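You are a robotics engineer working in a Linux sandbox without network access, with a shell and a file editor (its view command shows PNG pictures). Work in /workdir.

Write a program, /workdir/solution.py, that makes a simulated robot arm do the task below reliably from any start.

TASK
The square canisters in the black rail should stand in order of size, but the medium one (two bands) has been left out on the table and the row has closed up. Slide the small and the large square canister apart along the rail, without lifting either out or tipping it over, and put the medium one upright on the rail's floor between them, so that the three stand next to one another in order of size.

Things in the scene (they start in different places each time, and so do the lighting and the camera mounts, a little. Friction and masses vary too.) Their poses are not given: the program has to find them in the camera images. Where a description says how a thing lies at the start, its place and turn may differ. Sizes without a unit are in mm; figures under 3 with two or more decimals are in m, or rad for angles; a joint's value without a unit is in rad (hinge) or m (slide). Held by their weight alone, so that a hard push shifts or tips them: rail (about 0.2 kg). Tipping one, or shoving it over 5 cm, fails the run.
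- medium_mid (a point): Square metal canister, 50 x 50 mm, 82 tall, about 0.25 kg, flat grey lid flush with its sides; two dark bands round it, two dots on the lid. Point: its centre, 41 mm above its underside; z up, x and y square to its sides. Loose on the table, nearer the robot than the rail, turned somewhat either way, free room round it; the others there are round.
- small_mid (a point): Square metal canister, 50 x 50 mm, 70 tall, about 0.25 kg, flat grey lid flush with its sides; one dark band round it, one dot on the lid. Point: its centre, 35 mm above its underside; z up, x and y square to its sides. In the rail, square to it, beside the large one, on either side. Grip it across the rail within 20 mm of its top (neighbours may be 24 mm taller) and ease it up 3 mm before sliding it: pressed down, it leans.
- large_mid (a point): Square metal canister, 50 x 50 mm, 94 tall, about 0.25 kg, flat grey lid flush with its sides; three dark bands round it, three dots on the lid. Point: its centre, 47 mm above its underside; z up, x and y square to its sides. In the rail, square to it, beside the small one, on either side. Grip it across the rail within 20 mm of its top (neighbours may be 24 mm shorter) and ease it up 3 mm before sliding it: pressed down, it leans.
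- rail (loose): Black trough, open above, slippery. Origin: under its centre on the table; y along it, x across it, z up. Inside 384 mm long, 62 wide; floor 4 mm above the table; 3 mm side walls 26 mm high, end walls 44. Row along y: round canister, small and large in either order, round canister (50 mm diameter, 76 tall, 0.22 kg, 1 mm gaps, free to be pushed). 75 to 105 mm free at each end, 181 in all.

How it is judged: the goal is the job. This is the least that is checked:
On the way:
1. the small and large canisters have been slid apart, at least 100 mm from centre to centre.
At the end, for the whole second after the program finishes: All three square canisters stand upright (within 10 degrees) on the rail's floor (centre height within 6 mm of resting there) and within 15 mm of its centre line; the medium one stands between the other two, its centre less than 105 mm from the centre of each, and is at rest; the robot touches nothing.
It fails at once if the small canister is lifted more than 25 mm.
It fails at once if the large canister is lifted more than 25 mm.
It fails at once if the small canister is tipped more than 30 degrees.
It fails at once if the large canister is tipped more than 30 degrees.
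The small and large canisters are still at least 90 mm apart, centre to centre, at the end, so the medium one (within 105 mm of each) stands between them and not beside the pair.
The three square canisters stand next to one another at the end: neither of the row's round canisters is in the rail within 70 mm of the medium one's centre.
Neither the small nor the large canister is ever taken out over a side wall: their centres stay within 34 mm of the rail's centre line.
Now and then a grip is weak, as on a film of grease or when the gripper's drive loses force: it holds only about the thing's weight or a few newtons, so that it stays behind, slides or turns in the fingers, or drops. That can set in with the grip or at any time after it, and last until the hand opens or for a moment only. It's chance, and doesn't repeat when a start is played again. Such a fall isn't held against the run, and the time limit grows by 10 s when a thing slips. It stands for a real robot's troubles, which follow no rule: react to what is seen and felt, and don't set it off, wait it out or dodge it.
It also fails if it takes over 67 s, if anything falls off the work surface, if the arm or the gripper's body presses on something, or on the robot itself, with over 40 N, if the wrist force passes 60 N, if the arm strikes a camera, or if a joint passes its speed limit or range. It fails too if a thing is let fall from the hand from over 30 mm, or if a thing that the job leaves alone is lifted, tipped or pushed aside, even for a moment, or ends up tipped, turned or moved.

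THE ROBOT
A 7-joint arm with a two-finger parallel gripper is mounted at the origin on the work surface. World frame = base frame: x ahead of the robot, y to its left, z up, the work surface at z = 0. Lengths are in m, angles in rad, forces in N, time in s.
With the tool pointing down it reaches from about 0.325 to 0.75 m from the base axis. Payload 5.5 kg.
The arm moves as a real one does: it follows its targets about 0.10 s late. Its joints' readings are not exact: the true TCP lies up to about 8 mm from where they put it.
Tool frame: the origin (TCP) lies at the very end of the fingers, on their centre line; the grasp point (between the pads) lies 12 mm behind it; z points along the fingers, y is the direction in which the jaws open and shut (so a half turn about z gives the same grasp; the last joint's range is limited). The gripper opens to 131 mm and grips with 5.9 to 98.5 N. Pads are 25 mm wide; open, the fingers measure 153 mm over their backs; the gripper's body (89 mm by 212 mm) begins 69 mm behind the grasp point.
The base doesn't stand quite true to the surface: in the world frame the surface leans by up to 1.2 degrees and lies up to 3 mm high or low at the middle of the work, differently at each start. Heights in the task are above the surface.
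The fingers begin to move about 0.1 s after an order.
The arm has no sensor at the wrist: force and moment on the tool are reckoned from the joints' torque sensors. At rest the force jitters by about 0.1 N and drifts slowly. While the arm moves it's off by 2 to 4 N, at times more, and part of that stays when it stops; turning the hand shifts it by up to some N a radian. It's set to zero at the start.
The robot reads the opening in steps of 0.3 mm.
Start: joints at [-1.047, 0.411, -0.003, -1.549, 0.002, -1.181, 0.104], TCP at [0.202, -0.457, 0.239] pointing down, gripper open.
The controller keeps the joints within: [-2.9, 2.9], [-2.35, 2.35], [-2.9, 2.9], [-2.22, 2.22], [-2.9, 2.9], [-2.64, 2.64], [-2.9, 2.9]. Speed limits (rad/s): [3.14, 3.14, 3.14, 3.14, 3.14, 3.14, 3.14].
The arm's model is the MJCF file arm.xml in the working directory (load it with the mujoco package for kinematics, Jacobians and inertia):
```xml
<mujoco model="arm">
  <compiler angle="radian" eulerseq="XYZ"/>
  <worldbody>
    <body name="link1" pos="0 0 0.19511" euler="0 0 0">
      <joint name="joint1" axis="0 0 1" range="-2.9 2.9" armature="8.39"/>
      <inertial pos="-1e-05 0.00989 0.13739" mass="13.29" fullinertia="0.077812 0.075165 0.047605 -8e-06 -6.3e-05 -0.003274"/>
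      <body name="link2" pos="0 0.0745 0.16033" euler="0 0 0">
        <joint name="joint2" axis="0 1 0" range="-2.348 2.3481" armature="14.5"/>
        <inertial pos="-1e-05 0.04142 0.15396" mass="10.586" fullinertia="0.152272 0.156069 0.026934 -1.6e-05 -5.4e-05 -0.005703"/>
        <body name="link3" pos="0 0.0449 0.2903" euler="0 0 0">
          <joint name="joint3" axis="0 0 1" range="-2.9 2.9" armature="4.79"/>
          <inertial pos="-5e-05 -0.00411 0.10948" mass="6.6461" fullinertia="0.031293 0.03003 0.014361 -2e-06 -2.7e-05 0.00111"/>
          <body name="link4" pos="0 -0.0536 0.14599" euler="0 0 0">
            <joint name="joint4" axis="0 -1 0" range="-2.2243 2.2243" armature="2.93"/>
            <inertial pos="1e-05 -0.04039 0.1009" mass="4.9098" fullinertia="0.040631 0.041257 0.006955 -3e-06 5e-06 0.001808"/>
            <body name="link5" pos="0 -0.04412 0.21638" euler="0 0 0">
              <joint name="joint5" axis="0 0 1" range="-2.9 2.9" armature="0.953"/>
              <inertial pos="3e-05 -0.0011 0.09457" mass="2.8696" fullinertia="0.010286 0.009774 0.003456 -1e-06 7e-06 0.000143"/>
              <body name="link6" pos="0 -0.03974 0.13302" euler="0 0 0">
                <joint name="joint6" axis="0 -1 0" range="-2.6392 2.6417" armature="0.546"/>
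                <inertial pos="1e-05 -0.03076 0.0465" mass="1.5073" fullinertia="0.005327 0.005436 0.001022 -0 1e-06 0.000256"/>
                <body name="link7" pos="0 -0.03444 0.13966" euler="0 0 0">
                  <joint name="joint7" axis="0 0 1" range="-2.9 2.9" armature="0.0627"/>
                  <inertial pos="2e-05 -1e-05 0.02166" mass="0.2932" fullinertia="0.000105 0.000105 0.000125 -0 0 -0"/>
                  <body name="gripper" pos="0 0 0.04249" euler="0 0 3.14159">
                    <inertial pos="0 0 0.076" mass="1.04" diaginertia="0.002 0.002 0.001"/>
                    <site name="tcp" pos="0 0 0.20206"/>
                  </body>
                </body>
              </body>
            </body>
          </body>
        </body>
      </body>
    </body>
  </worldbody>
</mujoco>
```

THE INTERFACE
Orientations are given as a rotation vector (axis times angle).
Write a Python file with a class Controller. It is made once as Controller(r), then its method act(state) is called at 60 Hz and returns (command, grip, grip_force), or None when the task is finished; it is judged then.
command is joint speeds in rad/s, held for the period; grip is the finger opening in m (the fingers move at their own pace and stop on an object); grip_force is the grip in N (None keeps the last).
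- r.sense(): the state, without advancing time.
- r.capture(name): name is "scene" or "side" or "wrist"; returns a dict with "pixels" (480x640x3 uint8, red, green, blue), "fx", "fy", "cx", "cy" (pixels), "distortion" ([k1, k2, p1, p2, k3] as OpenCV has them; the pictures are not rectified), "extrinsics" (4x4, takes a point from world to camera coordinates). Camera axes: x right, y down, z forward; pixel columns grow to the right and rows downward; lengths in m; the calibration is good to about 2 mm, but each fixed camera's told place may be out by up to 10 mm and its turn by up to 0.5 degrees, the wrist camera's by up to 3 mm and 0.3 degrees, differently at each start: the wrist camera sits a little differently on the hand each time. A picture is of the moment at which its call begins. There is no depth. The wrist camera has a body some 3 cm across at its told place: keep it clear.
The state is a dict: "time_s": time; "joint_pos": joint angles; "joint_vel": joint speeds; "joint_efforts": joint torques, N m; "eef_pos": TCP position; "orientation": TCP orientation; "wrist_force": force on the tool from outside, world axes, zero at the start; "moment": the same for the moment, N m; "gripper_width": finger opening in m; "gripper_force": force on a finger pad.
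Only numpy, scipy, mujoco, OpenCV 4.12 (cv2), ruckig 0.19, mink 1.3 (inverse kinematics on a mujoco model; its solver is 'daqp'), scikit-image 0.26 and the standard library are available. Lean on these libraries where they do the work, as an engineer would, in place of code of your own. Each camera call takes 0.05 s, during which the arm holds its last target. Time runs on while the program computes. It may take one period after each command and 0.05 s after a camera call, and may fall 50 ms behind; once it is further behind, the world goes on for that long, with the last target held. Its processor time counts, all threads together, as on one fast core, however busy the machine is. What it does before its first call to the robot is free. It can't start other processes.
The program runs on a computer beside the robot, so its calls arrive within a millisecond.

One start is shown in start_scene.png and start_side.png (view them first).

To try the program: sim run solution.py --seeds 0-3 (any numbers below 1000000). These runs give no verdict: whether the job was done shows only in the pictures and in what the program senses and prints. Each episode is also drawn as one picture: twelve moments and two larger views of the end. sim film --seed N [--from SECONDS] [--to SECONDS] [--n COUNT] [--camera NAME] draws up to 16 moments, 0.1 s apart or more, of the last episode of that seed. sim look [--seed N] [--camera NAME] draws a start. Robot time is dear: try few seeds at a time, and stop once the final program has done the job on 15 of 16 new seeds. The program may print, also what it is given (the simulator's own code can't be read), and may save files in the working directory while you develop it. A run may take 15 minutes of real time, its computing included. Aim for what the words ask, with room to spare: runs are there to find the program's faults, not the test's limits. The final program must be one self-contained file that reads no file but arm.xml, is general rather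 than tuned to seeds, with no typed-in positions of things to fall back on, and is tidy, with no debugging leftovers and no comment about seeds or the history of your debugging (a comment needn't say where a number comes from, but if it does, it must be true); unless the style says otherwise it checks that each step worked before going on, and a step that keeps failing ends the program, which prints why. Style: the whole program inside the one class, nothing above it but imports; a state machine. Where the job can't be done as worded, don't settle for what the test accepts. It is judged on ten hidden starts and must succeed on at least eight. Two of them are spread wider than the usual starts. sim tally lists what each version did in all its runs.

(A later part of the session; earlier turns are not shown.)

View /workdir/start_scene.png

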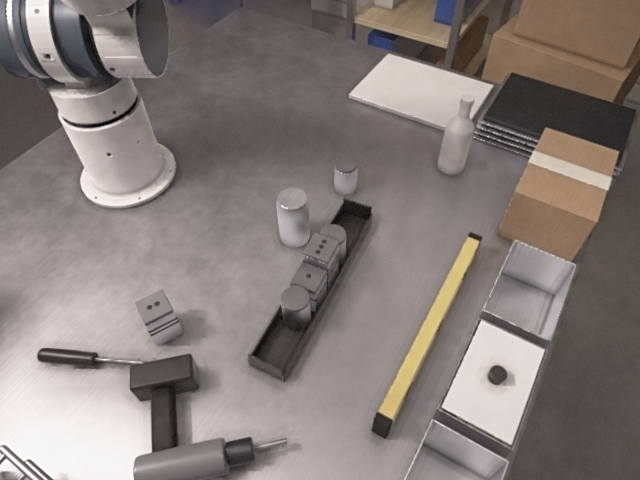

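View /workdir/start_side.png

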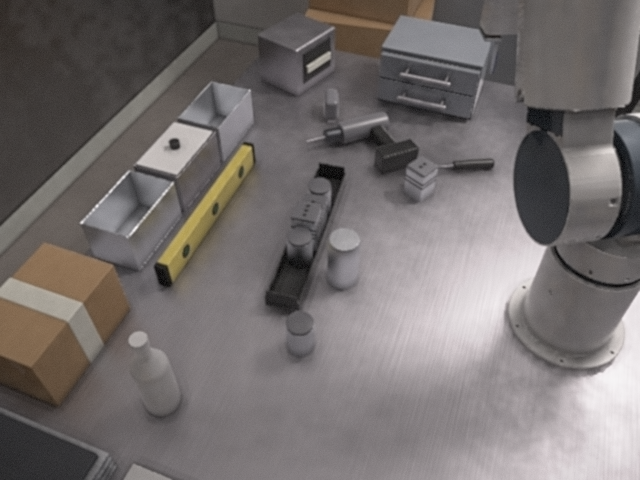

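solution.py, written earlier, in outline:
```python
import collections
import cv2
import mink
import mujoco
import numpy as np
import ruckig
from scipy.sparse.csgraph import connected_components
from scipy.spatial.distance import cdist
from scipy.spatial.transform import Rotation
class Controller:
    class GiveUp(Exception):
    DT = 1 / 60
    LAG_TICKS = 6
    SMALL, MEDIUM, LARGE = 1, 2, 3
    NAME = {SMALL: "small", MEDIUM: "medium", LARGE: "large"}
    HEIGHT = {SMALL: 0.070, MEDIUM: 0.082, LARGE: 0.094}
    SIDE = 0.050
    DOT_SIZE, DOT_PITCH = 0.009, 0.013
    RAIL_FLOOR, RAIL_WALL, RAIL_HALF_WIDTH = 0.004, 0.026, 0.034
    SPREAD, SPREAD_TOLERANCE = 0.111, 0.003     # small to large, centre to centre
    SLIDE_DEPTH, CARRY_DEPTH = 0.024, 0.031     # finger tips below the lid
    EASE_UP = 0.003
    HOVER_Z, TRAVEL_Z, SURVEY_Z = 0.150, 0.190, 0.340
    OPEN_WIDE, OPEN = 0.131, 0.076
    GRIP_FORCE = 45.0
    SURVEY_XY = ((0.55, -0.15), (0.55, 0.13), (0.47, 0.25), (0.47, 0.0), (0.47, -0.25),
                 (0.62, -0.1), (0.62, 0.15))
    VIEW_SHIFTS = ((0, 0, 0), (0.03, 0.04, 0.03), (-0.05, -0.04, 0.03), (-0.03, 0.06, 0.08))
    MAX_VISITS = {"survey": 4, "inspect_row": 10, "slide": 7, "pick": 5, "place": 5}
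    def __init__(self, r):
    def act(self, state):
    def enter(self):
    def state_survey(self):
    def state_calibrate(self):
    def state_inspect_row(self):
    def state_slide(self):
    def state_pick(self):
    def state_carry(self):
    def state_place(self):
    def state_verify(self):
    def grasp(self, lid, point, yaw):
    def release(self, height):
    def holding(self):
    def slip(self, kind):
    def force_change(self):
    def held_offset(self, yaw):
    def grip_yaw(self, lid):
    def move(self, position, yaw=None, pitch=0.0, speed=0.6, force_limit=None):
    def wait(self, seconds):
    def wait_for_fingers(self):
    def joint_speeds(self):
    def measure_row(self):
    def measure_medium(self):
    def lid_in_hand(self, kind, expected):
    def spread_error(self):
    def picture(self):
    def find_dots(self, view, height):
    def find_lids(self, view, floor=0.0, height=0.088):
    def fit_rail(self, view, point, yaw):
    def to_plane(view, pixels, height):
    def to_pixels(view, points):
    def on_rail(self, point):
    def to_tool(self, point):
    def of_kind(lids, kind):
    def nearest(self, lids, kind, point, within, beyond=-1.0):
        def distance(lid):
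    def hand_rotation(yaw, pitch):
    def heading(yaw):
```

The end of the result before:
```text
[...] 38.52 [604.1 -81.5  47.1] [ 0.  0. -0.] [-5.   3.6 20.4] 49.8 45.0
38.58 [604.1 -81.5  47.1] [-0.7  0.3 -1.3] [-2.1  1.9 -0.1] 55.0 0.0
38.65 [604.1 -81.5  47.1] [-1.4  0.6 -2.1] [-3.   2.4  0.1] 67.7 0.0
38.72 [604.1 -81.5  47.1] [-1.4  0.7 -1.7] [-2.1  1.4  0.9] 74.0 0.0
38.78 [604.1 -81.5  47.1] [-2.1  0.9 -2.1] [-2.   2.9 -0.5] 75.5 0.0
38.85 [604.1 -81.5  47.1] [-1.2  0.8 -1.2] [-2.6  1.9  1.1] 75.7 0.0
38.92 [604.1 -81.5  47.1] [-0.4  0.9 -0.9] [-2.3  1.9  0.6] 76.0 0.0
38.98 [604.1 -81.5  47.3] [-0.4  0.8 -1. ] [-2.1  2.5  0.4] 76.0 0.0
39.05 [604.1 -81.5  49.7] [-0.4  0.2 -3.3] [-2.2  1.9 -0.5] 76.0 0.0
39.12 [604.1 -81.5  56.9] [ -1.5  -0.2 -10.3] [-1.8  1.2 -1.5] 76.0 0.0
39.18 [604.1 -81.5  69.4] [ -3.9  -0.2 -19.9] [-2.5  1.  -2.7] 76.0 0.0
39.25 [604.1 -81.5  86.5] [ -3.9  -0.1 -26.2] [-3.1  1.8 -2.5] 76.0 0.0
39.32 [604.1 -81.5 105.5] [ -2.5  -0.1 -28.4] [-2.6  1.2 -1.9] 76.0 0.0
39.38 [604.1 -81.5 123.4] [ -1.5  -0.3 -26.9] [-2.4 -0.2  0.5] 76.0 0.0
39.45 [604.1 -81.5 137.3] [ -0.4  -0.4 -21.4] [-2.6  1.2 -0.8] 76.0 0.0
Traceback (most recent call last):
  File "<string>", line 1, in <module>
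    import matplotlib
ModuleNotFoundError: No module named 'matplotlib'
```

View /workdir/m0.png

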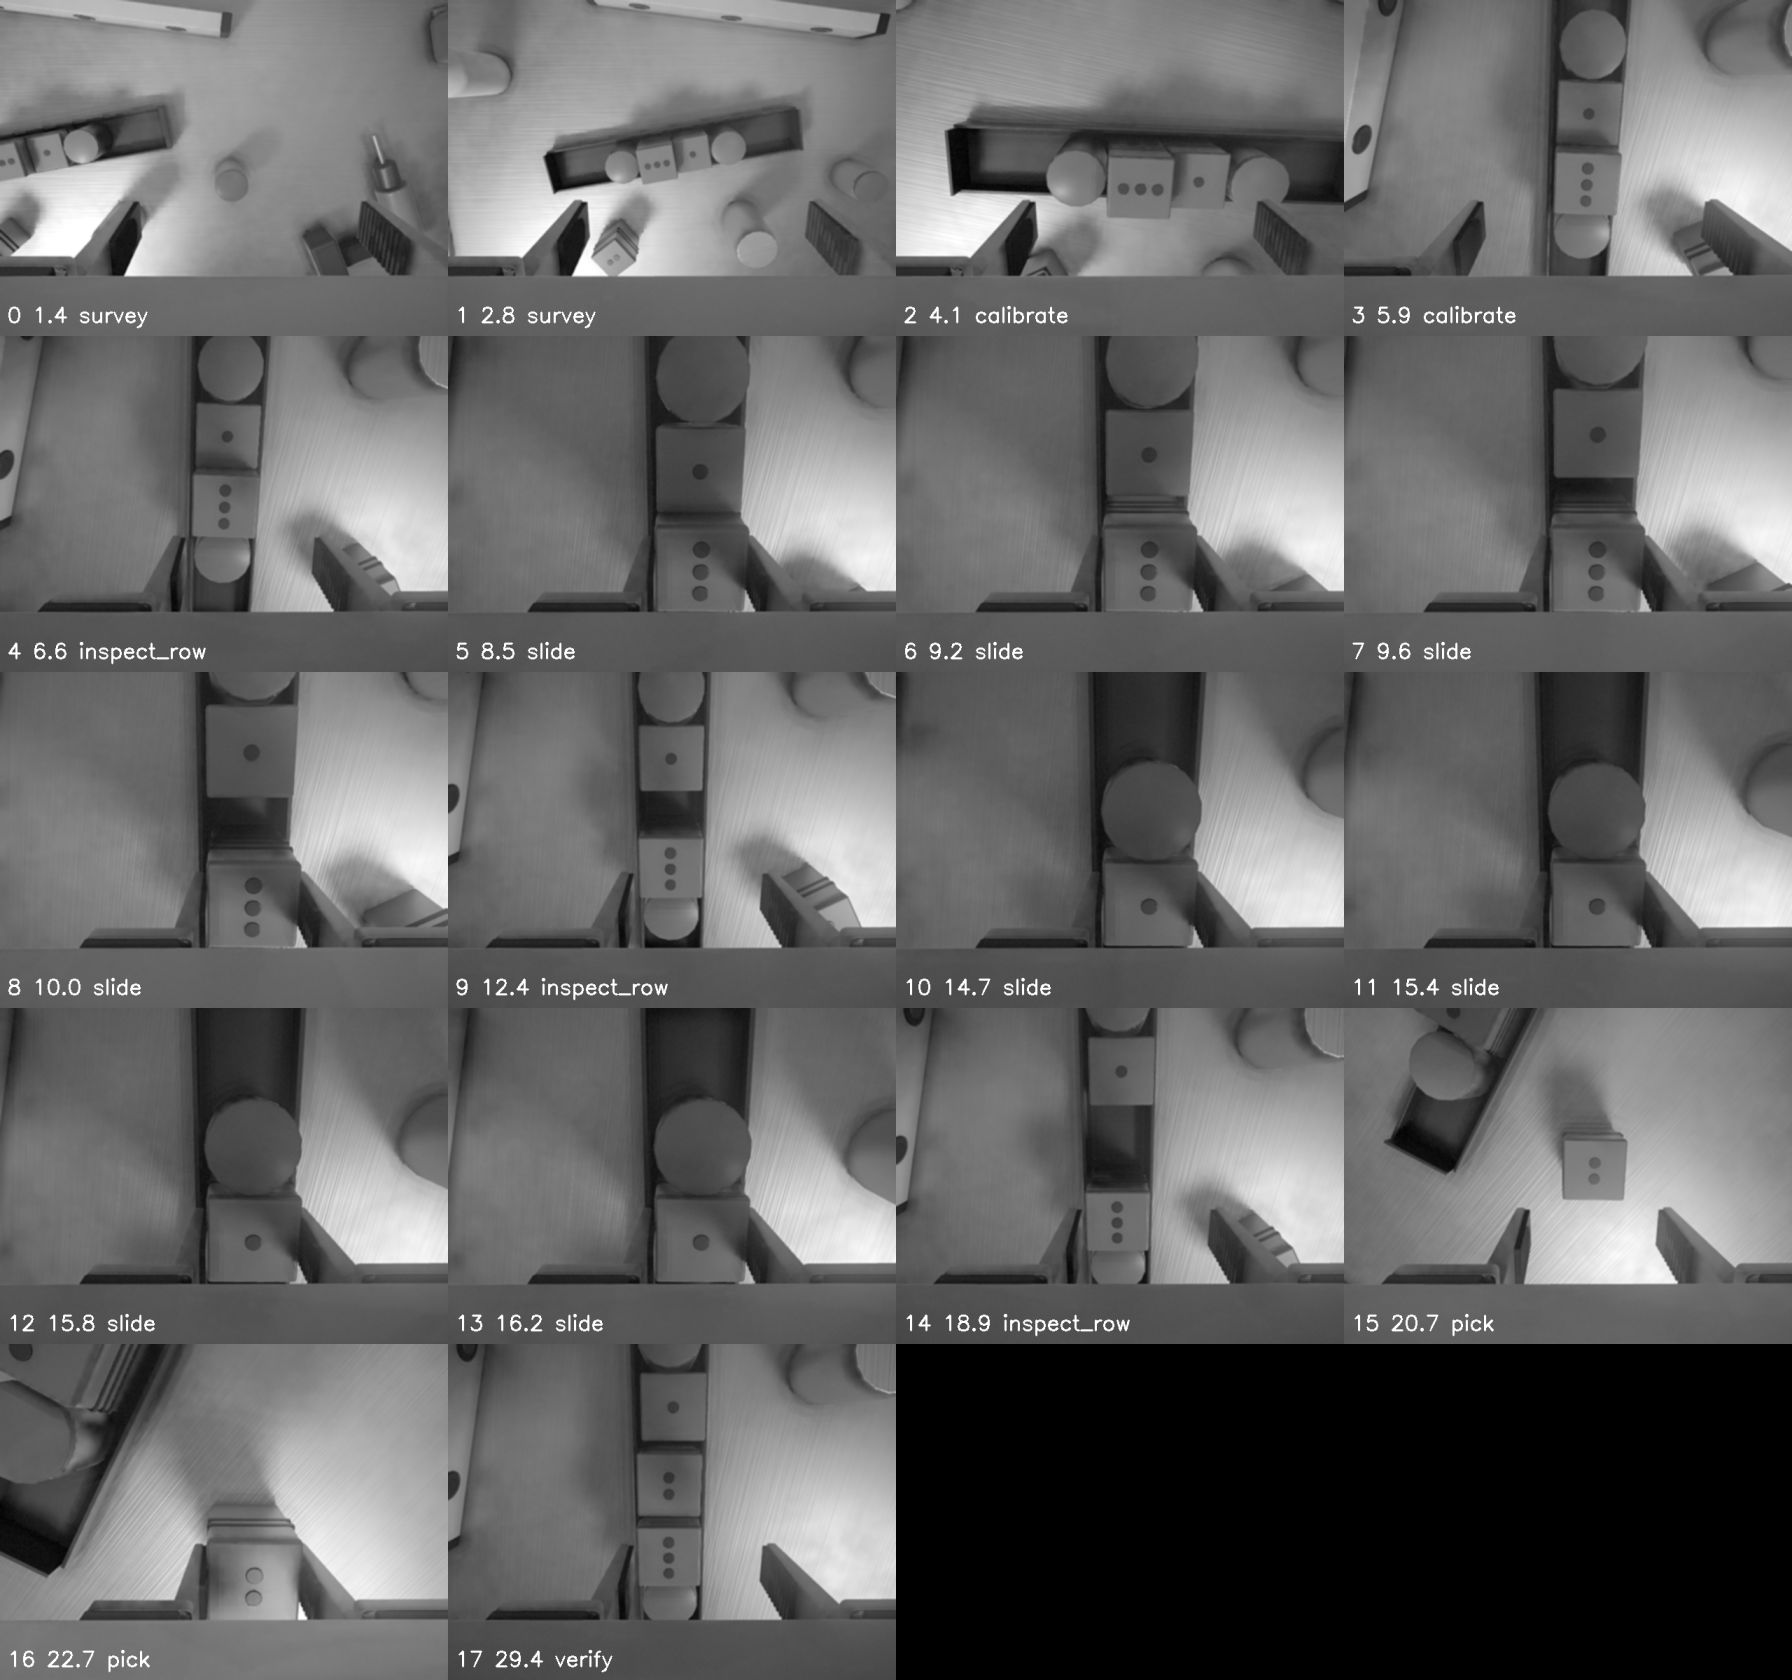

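```bash
cd /workdir; cat > v3.py <<'E'
import pickle,glob,cv2,numpy as np,time
from solution import Controller as C
from scipy import ndimage
np.set_printoptions(precision=2,suppress=True,linewidth=200)
def find_dots(view,height,thr=0.3):
    radius=6.0
    scale=C.DOT_SIZE/2/radius
    rows,cols=view['grey'].shape
    corners=np.float32([[0,0],[cols,0],[cols,rows*.87],[0,rows*.87]])
    yaw=C.bearing(view['camera'][:3,0]); R=np.array([[np.cos(yaw),np.sin(yaw)],[np.sin(yaw),-np.cos(yaw)]])
    flat=C.to_plane(view,corners,height)[:,:2]@R/scale
    flat-=flat.min(0)
    H=cv2.getPerspectiveTransform(corners,np.float32(flat))
    top=cv2.warpPerspective(np.log(view['grey']),H,tuple(np.int32(flat.max(0))),borderMode=cv2.BORDER_REPLICATE)
    gy,gx=np.gradient(top)
    power=gx*gx+gy*gy+0.015**2
    v,u=np.mgrid[-9:10,-9:10]; ring=np.exp(-0.5*((np.hypot(u,v)-radius)/0.9)**2); ring/=ring.sum(); a=2*np.arctan2(v,u)
    score=cv2.filter2D((gx*gx-gy*gy)/power,-1,ring*np.cos(a))+cv2.filter2D(2*gx*gy/power,-1,ring*np.sin(a))
    peaks=np.argwhere((score>thr)&(score==cv2.dilate(score,np.ones((9,9)))))
    ang=np.linspace(0,2*np.pi,32,endpoint=False); rays=np.c_[np.cos(ang),np.sin(ang)]; rs=radius*np.linspace(.6,1.4,21)
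    out=[]
    for pv,pu in peaks:
        c=np.array([pu,pv],float)
        for _ in range(2):
            pts=c+rays[:,None]*rs[:,None]
            prof=ndimage.map_coordinates(top,[pts[...,1],pts[...,0]],order=1)
            w=np.gradient(prof,axis=1)**4+1e-20
            edge=(w*rs).sum(1)/w.sum(1)
            c=c+2*(edge@rays)/len(rays)
        out.append((*cv2.perspectiveTransform(c[None,None],np.linalg.inv(H))[0,0],score[pv,pu],edge.mean(),edge.std()))
    return np.reshape(out,(-1,5))
if __name__=='__main__':
  for f in sorted(glob.glob('data/d_*')):
    L,P=pickle.load(open(f,'rb'))
    for i,(t,s,v) in enumerate(P):
        v['grey']=v['grey'].astype(np.float32)+.5
        h=0.088
        if v['hand'][2,3]<.1: h=v['hand'][2,3]+(.024 if s=='slide' else .031)
        t0=time.time();d=find_dots(v,h);t0=time.time()-t0
        good=d[d[:,2]>.5]; p=C.to_plane(v,good[:,:2].copy(),h) if len(good) else np.zeros((0,3))
        D=np.linalg.norm(p[:,None]-p,axis=2)[np.triu_indices(len(p),1)]*1e3
        print(i,s,'%.0fms'%(t0*1e3),np.sort(d[:,2])[::-1],'r',good[:,3],'sd',good[:,4].max(initial=0).round(2),D[D<29])
E
python v3.py
```

```text
0 survey 191ms [0.94 0.94 0.65 0.6  0.58 0.53 0.52 0.51 0.48 0.47 0.47 0.46 0.46 0.46 0.46 0.45 0.45 0.45 0.44 0.43 0.42 0.42 0.4  0.4  0.4  0.38 0.38 0.38 0.38 0.38 0.38 0.37 0.37 0.37 0.37 0.36 0.36 0.36 0.36
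 0.36 0.36 0.36 0.36 0.36 0.36 0.35 0.35 0.35 0.35 0.35 0.35 0.35 0.35 0.34 0.34 0.34 0.34 0.34 0.34 0.34 0.34 0.34 0.34 0.33 0.33 0.33 0.33 0.33 0.33 0.32 0.32 0.32 0.32 0.32 0.32 0.32 0.32 0.32
 0.31 0.31 0.31 0.31 0.31 0.31 0.31 0.31 0.31 0.3  0.3  0.3  0.3 ] r [6.35 5.83 5.73 6.51 6.05 6.3  6.59 5.95] sd 0.89 [13.77]
1 survey 145ms [0.95 0.94 0.94 0.93 0.83 0.73 0.58 0.53 0.51 0.49 0.48 0.46 0.45 0.45 0.45 0.45 0.44 0.43 0.42 0.41 0.41 0.41 0.41 0.41 0.4  0.4  0.39 0.39 0.39 0.39 0.39 0.38 0.38 0.38 0.37 0.37 0.37 0.36 0.36
 0.35 0.35 0.34 0.34 0.34 0.34 0.34 0.34 0.34 0.34 0.33 0.33 0.33 0.33 0.33 0.33 0.32 0.32 0.32 0.32 0.32 0.32 0.32 0.32 0.32 0.31 0.31 0.31 0.31 0.31 0.31 0.31 0.31 0.3  0.3  0.3  0.3  0.3  0.3 ] r [6.69 5.49 5.93 5.84 5.82 6.51 6.65 6.37 6.19] sd 1.07 [13.35 26.55 13.2  12.93]
2 calibrate 64ms [0.9  0.9  0.89 0.88 0.67 0.54 0.44 0.44 0.43 0.43 0.42 0.42 0.38 0.36 0.36 0.36 0.35 0.34 0.34 0.34 0.34 0.33 0.33 0.33 0.33 0.32 0.32 0.32 0.32 0.32 0.32 0.31 0.31 0.31 0.31 0.31 0.31 0.31 0.3
 0.3  0.3  0.3  0.3 ] r [5.6  6.15 6.24 6.35 6.56 6.06] sd 0.78 [13.51 26.91 13.4 ]
3 calibrate 60ms [0.91 0.9  0.9  0.88 0.66 0.5  0.47 0.45 0.44 0.43 0.42 0.41 0.41 0.41 0.41 0.39 0.39 0.38 0.36 0.36 0.35 0.35 0.35 0.35 0.34 0.34 0.34 0.34 0.34 0.33 0.33 0.33 0.33 0.32 0.32 0.32 0.32 0.32 0.31
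 0.31 0.3  0.3 ] r [5.53 6.33 6.26 6.17 6.62] sd 0.48 [13.5  26.98 13.49]
4 inspect_row 60ms [0.91 0.91 0.9  0.85 0.57 0.53 0.45 0.43 0.43 0.42 0.41 0.41 0.4  0.39 0.39 0.38 0.36 0.36 0.36 0.35 0.35 0.34 0.34 0.34 0.34 0.33 0.33 0.33 0.32 0.32 0.32 0.32 0.32 0.32 0.31 0.31 0.31 0.31 0.31
 0.3 ] r [5.46 6.23 6.11 6.09 6.25 5.66] sd 0.82 [13.5  26.99 13.49]
5 slide 24ms [0.8  0.78 0.78 0.64 0.42 0.39 0.34 0.31 0.3  0.3  0.3 ] r [5.11 6.13 6.08 6.03] sd 0.28 [12.96 25.9  12.94]
6 slide 27ms [0.82 0.8  0.78 0.59 0.43 0.42 0.38 0.37 0.35 0.34 0.33 0.32 0.32 0.32 0.31 0.31] r [4.98 6.13 6.07 6.03] sd 0.28 [12.98 25.93 12.95]
7 slide 30ms [0.82 0.8  0.76 0.61 0.45 0.39 0.39 0.36 0.35 0.34 0.34 0.33 0.33 0.33 0.32 0.32 0.32 0.32 0.32 0.31 0.31] r [4.99 6.14 6.08 6.03] sd 0.28 [12.98 25.93 12.95]
8 slide 28ms [0.81 0.78 0.78 0.65 0.41 0.4  0.39 0.36 0.36 0.35 0.34 0.34 0.34 0.34 0.33 0.32 0.32 0.31] r [5.03 6.15 6.08 6.04] sd 0.28 [12.98 25.89 12.91]
9 inspect_row 63ms [0.91 0.9  0.9  0.82 0.49 0.47 0.46 0.44 0.42 0.4  0.4  0.39 0.39 0.39 0.37 0.37 0.36 0.36 0.35 0.35 0.35 0.35 0.34 0.34 0.33 0.33 0.33 0.33 0.33 0.32 0.31 0.31 0.31 0.31 0.31 0.31 0.31 0.31 0.31
 0.3  0.3 ] r [5.44 6.27 6.09 6.09] sd 0.24 [13.52 27.02 13.5 ]
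10 slide 22ms [0.82 0.58 0.42 0.39 0.34 0.33 0.32 0.31 0.31 0.31 0.3 ] r [6.53 6.15] sd 0.74 []
11 slide 23ms [0.82 0.52 0.47 0.34 0.33 0.32 0.32 0.31 0.31 0.31 0.31] r [6.59 6.15] sd 0.74 []
12 slide 25ms [0.82 0.53 0.43 0.33 0.33 0.32 0.32 0.32 0.32 0.31 0.31 0.31 0.3  0.3 ] r [6.35 6.13] sd 0.84 []
13 slide 24ms [0.8  0.5  0.43 0.33 0.32 0.31 0.31 0.3  0.3  0.3 ] r [6.54 6.15] sd 0.81 []
14 inspect_row 61ms [0.91 0.91 0.9  0.84 0.47 0.46 0.45 0.44 0.43 0.42 0.42 0.41 0.4  0.39 0.38 0.36 0.36 0.35 0.35 0.34 0.34 0.34 0.34 0.34 0.34 0.33 0.33 0.32 0.32 0.32 0.31 0.31 0.31 0.31 0.3  0.3  0.3  0.3 ] r [5.48 6.28 6.18 6.09] sd 0.24 [13.51 27.01 13.5 ]
15 pick 51ms [0.85 0.85 0.64 0.49 0.43 0.42 0.41 0.38 0.38 0.37 0.37 0.37 0.35 0.35 0.34 0.34 0.34 0.34 0.33 0.32 0.32 0.32 0.31 0.31 0.31 0.31 0.3 ] r [5.96 6.   5.96] sd 0.48 [12.76]
16 pick 27ms [0.67 0.66 0.57 0.52 0.4  0.38 0.38 0.36 0.33 0.32 0.32 0.32 0.32 0.32 0.32 0.31 0.3  0.3  0.3 ] r [5.83 6.8  6.04 6.05] sd 0.74 [12.84]
17 verify 59ms [0.93 0.9  0.9  0.89 0.89 0.83 0.52 0.5  0.47 0.46 0.45 0.43 0.42 0.42 0.41 0.39 0.36 0.35 0.35 0.35 0.34 0.34 0.33 0.33 0.32 0.32 0.32 0.32 0.32 0.31 0.31 0.31 0.31 0.31 0.31 0.31 0.3  0.3  0.3 ] r [5.48 5.71 5.7  6.27 6.16 6.13 5.98 5.55] sd 0.77 [12.83 13.51 27.03 13.52]
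0 survey 144ms [0.97 0.96 0.96 0.95 0.94 0.92 0.65 0.57 0.5  0.47 0.47 0.47 0.47 0.47 0.46 0.46 0.45 0.45 0.45 0.44 0.44 0.44 0.43 0.43 0.43 0.43 0.43 0.43 0.42 0.42 0.42 0.41 0.41 0.4  0.4  0.4  0.39 0.39 0.39
 0.38 0.38 0.38 0.38 0.38 0.38 0.38 0.37 0.37 0.37 0.37 0.37 0.37 0.37 0.36 0.36 0.36 0.36 0.36 0.35 0.35 0.35 0.35 0.35 0.35 0.35 0.35 0.35 0.35 0.34 0.34 0.34 0.34 0.34 0.34 0.34 0.34 0.34 0.34
 0.34 0.34 0.34 0.33 0.33 0.33 0.33 0.33 0.33 0.33 0.33 0.33 0.33 0.32 0.32 0.32 0.32 0.32 0.32 0.32 0.32 0.32 0.31 0.31 0.31 0.31 0.31 0.31 0.31 0.31 0.31 0.31 0.31 0.3  0.3  0.3  0.3  0.3  0.3
 0.3  0.3  0.3 ] r [6.39 5.32 5.44 5.47 5.53 5.76 5.66 6.23] sd 0.59 [13.17 26.32 13.15 12.96]
1 calibrate 63ms [0.91 0.91 0.89 0.89 0.62 0.61 0.52 0.49 0.45 0.45 0.42 0.39 0.39 0.39 0.38 0.38 0.37 0.37 0.37 0.37 0.36 0.36 0.36 0.36 0.35 0.35 0.34 0.34 0.33 0.33 0.33 0.33 0.33 0.33 0.32 0.32 0.32 0.31 0.31
 0.31 0.31 0.31 0.31 0.31 0.31 0.31 0.3  0.3  0.3 ] r [6.2  5.42 5.81 5.99 6.15 6.4  6.12] sd 0.78 [13.26 26.62 13.36 17.02]
2 calibrate 53ms [0.93 0.93 0.93 0.87 0.5  0.46 0.43 0.42 0.42 0.41 0.4  0.39 0.37 0.37 0.37 0.37 0.37 0.37 0.36 0.36 0.35 0.35 0.35 0.33 0.33 0.32 0.32 0.31 0.31 0.31 0.31 0.3  0.3 ] r [5.37 5.77 5.89 5.97] sd 0.17 [13.27 26.49 13.23]
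3 inspect_row 61ms [0.93 0.92 0.9  0.87 0.45 0.43 0.4  0.39 0.39 0.39 0.38 0.38 0.38 0.37 0.37 0.36 0.36 0.36 0.36 0.36 0.35 0.35 0.35 0.35 0.34 0.34 0.34 0.33 0.33 0.32 0.32 0.32 0.32 0.32 0.31 0.31 0.31 0.31 0.31
 0.31 0.31 0.31 0.3  0.3  0.3  0.3 ] r [5.37 5.79 5.85 5.97] sd 0.15 [13.27 26.51 13.25]
4 slide 29ms [0.87 0.86 0.85 0.71 0.51 0.41 0.4  0.39 0.37 0.35 0.34 0.34 0.33 0.33 0.33 0.33 0.33 0.32 0.31 0.31 0.31 0.3 ] r [6.49 5.2  5.83 5.89 6.06] sd 0.78 [12.93 25.77 12.84]
5 slide 32ms [0.86 0.84 0.84 0.7  0.51 0.46 0.42 0.41 0.39 0.39 0.39 0.39 0.38 0.38 0.36 0.36 0.35 0.35 0.34 0.33 0.33 0.32 0.31 0.31 0.3  0.3 ] r [6.47 5.04 5.85 5.84 6.1 ] sd 0.8 [12.94 25.73 12.79]
6 slide 29ms [0.86 0.84 0.83 0.71 0.49 0.45 0.41 0.4  0.4  0.4  0.39 0.39 0.38 0.38 0.34 0.32 0.32 0.32 0.32 0.31 0.31 0.31] r [5.05 5.85 5.85 6.1 ] sd 0.35 [12.93 25.75 12.82]
7 slide 32ms [0.87 0.85 0.85 0.7  0.44 0.43 0.42 0.42 0.42 0.39 0.38 0.38 0.37 0.36 0.34 0.34 0.34 0.33 0.32 0.32 0.31 0.31 0.31 0.3  0.3 ] r [5.03 5.85 5.83 6.1 ] sd 0.35 [12.94 25.73 12.79]
8 inspect_row 65ms [0.94 0.93 0.93 0.85 0.46 0.43 0.43 0.43 0.43 0.41 0.4  0.38 0.38 0.38 0.38 0.37 0.37 0.37 0.37 0.36 0.36 0.36 0.36 0.35 0.35 0.35 0.35 0.35 0.35 0.35 0.35 0.35 0.35 0.35 0.34 0.34 0.34 0.34 0.32
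 0.32 0.32 0.32 0.32 0.32 0.31 0.31 0.31 0.3  0.3 ] r [5.29 5.79 5.92 5.97] sd 0.14 [13.19 26.36 13.17]
9 slide 24ms [0.9  0.38 0.37 0.36 0.33 0.33 0.32 0.32 0.31 0.31 0.3  0.3  0.3 ] r [5.96] sd 0.28 []
10 slide 27ms [0.86 0.47 0.39 0.39 0.36 0.36 0.35 0.35 0.33 0.33 0.33 0.33 0.33 0.32 0.31 0.3  0.3 ] r [6.02] sd 0.32 []
11 slide 31ms [0.87 0.43 0.39 0.36 0.36 0.35 0.34 0.34 0.34 0.34 0.33 0.33 0.32 0.32 0.31 0.31 0.31 0.31 0.31 0.3  0.3  0.3 ] r [6.01] sd 0.34 []
12 slide 29ms [0.87 0.73 0.43 0.39 0.39 0.39 0.36 0.35 0.34 0.33 0.33 0.33 0.33 0.32 0.32 0.31 0.31 0.3  0.3  0.3 ] r [6.51 6.  ] sd 0.35 []
13 inspect_row 59ms [0.94 0.93 0.92 0.86 0.49 0.42 0.42 0.41 0.39 0.39 0.39 0.39 0.39 0.38 0.37 0.37 0.37 0.37 0.36 0.36 0.36 0.36 0.35 0.35 0.35 0.34 0.33 0.33 0.33 0.33 0.33 0.33 0.32 0.32 0.32 0.32 0.31 0.31 0.3
 0.3  0.3 ] r [5.29 5.82 5.94 6.  ] sd 0.17 [13.13 26.36 13.23]
14 slide 29ms [0.88 0.64 0.46 0.41 0.38 0.36 0.35 0.35 0.34 0.34 0.34 0.34 0.33 0.33 0.33 0.32 0.32 0.32 0.31 0.31 0.3  0.3 ] r [6.75 6.11] sd 0.38 []
15 slide 29ms [0.86 0.78 0.41 0.39 0.38 0.37 0.36 0.36 0.35 0.35 0.34 0.33 0.33 0.32 0.32 0.32 0.31 0.31 0.3  0.3 ] r [6.39 6.15] sd 0.33 []
16 inspect_row 58ms [0.94 0.92 0.91 0.89 0.46 0.44 0.43 0.42 0.41 0.41 0.4  0.4  0.39 0.38 0.37 0.37 0.36 0.36 0.35 0.35 0.35 0.35 0.34 0.34 0.33 0.33 0.33 0.33 0.33 0.32 0.32 0.31 0.31 0.31 0.31 0.31 0.3  0.3 ] r [5.37 5.78 5.89 6.02] sd 0.15 [13.18 26.27 13.1 ]
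17 slide 28ms [0.87 0.66 0.46 0.42 0.41 0.38 0.36 0.35 0.35 0.34 0.34 0.33 0.33 0.32 0.32 0.31 0.3  0.3  0.3 ] r [6.7  6.14] sd 0.35 []
18 slide 32ms [0.87 0.71 0.39 0.39 0.38 0.38 0.37 0.37 0.36 0.36 0.35 0.35 0.35 0.34 0.34 0.34 0.33 0.33 0.33 0.32 0.32 0.32 0.32 0.31 0.31 0.31] r [6.5  6.15] sd 0.36 []
19 inspect_row 65ms [0.94 0.92 0.9  0.9  0.51 0.49 0.43 0.42 0.42 0.4  0.39 0.38 0.38 0.38 0.38 0.38 0.37 0.37 0.37 0.36 0.36 0.36 0.35 0.35 0.35 0.35 0.35 0.35 0.34 0.34 0.34 0.34 0.34 0.33 0.33 0.33 0.32 0.31 0.31
 0.31 0.31 0.31 0.31 0.3  0.3  0.3 ] r [6.11 5.41 5.82 5.92 6.  ] sd 0.8 [13.15 26.28 13.13]
20 pick 55ms [0.93 0.91 0.49 0.49 0.46 0.45 0.45 0.43 0.41 0.41 0.4  0.39 0.39 0.38 0.37 0.37 0.37 0.37 0.36 0.35 0.35 0.34 0.34 0.33 0.33 0.33 0.32 0.32 0.32 0.31 0.31 0.31 0.31 0.31 0.3 ] r [5.4  5.55] sd 0.17 [12.49]
21 pick 26ms [0.88 0.88 0.48 0.39 0.39 0.36 0.36 0.36 0.35 0.35 0.35 0.34 0.34 0.33 0.32 0.32 0.32 0.31] r [5.96 6.04] sd 0.32 [13.21]
22 pick 30ms [0.89 0.88 0.57 0.44 0.42 0.41 0.41 0.4  0.39 0.38 0.38 0.38 0.36 0.34 0.34 0.34 0.33 0.32 0.32 0.32 0.31 0.31 0.31 0.3 ] r [5.95 5.96 6.07] sd 0.65 [13.14]
23 verify 67ms [0.95 0.95 0.94 0.93 0.91 0.89 0.53 0.46 0.44 0.43 0.41 0.4  0.4  0.4  0.39 0.39 0.38 0.37 0.36 0.36 0.36 0.35 0.35 0.35 0.34 0.33 0.33 0.33 0.33 0.32 0.32 0.32 0.32 0.32 0.32 0.31 0.31 0.31 0.31
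 0.3  0.3  0.3  0.3  0.3  0.3 ] r [5.32 5.4  5.57 5.84 5.94 5.93 5.88] sd 0.7 [12.64 13.13 26.4  13.26]
```

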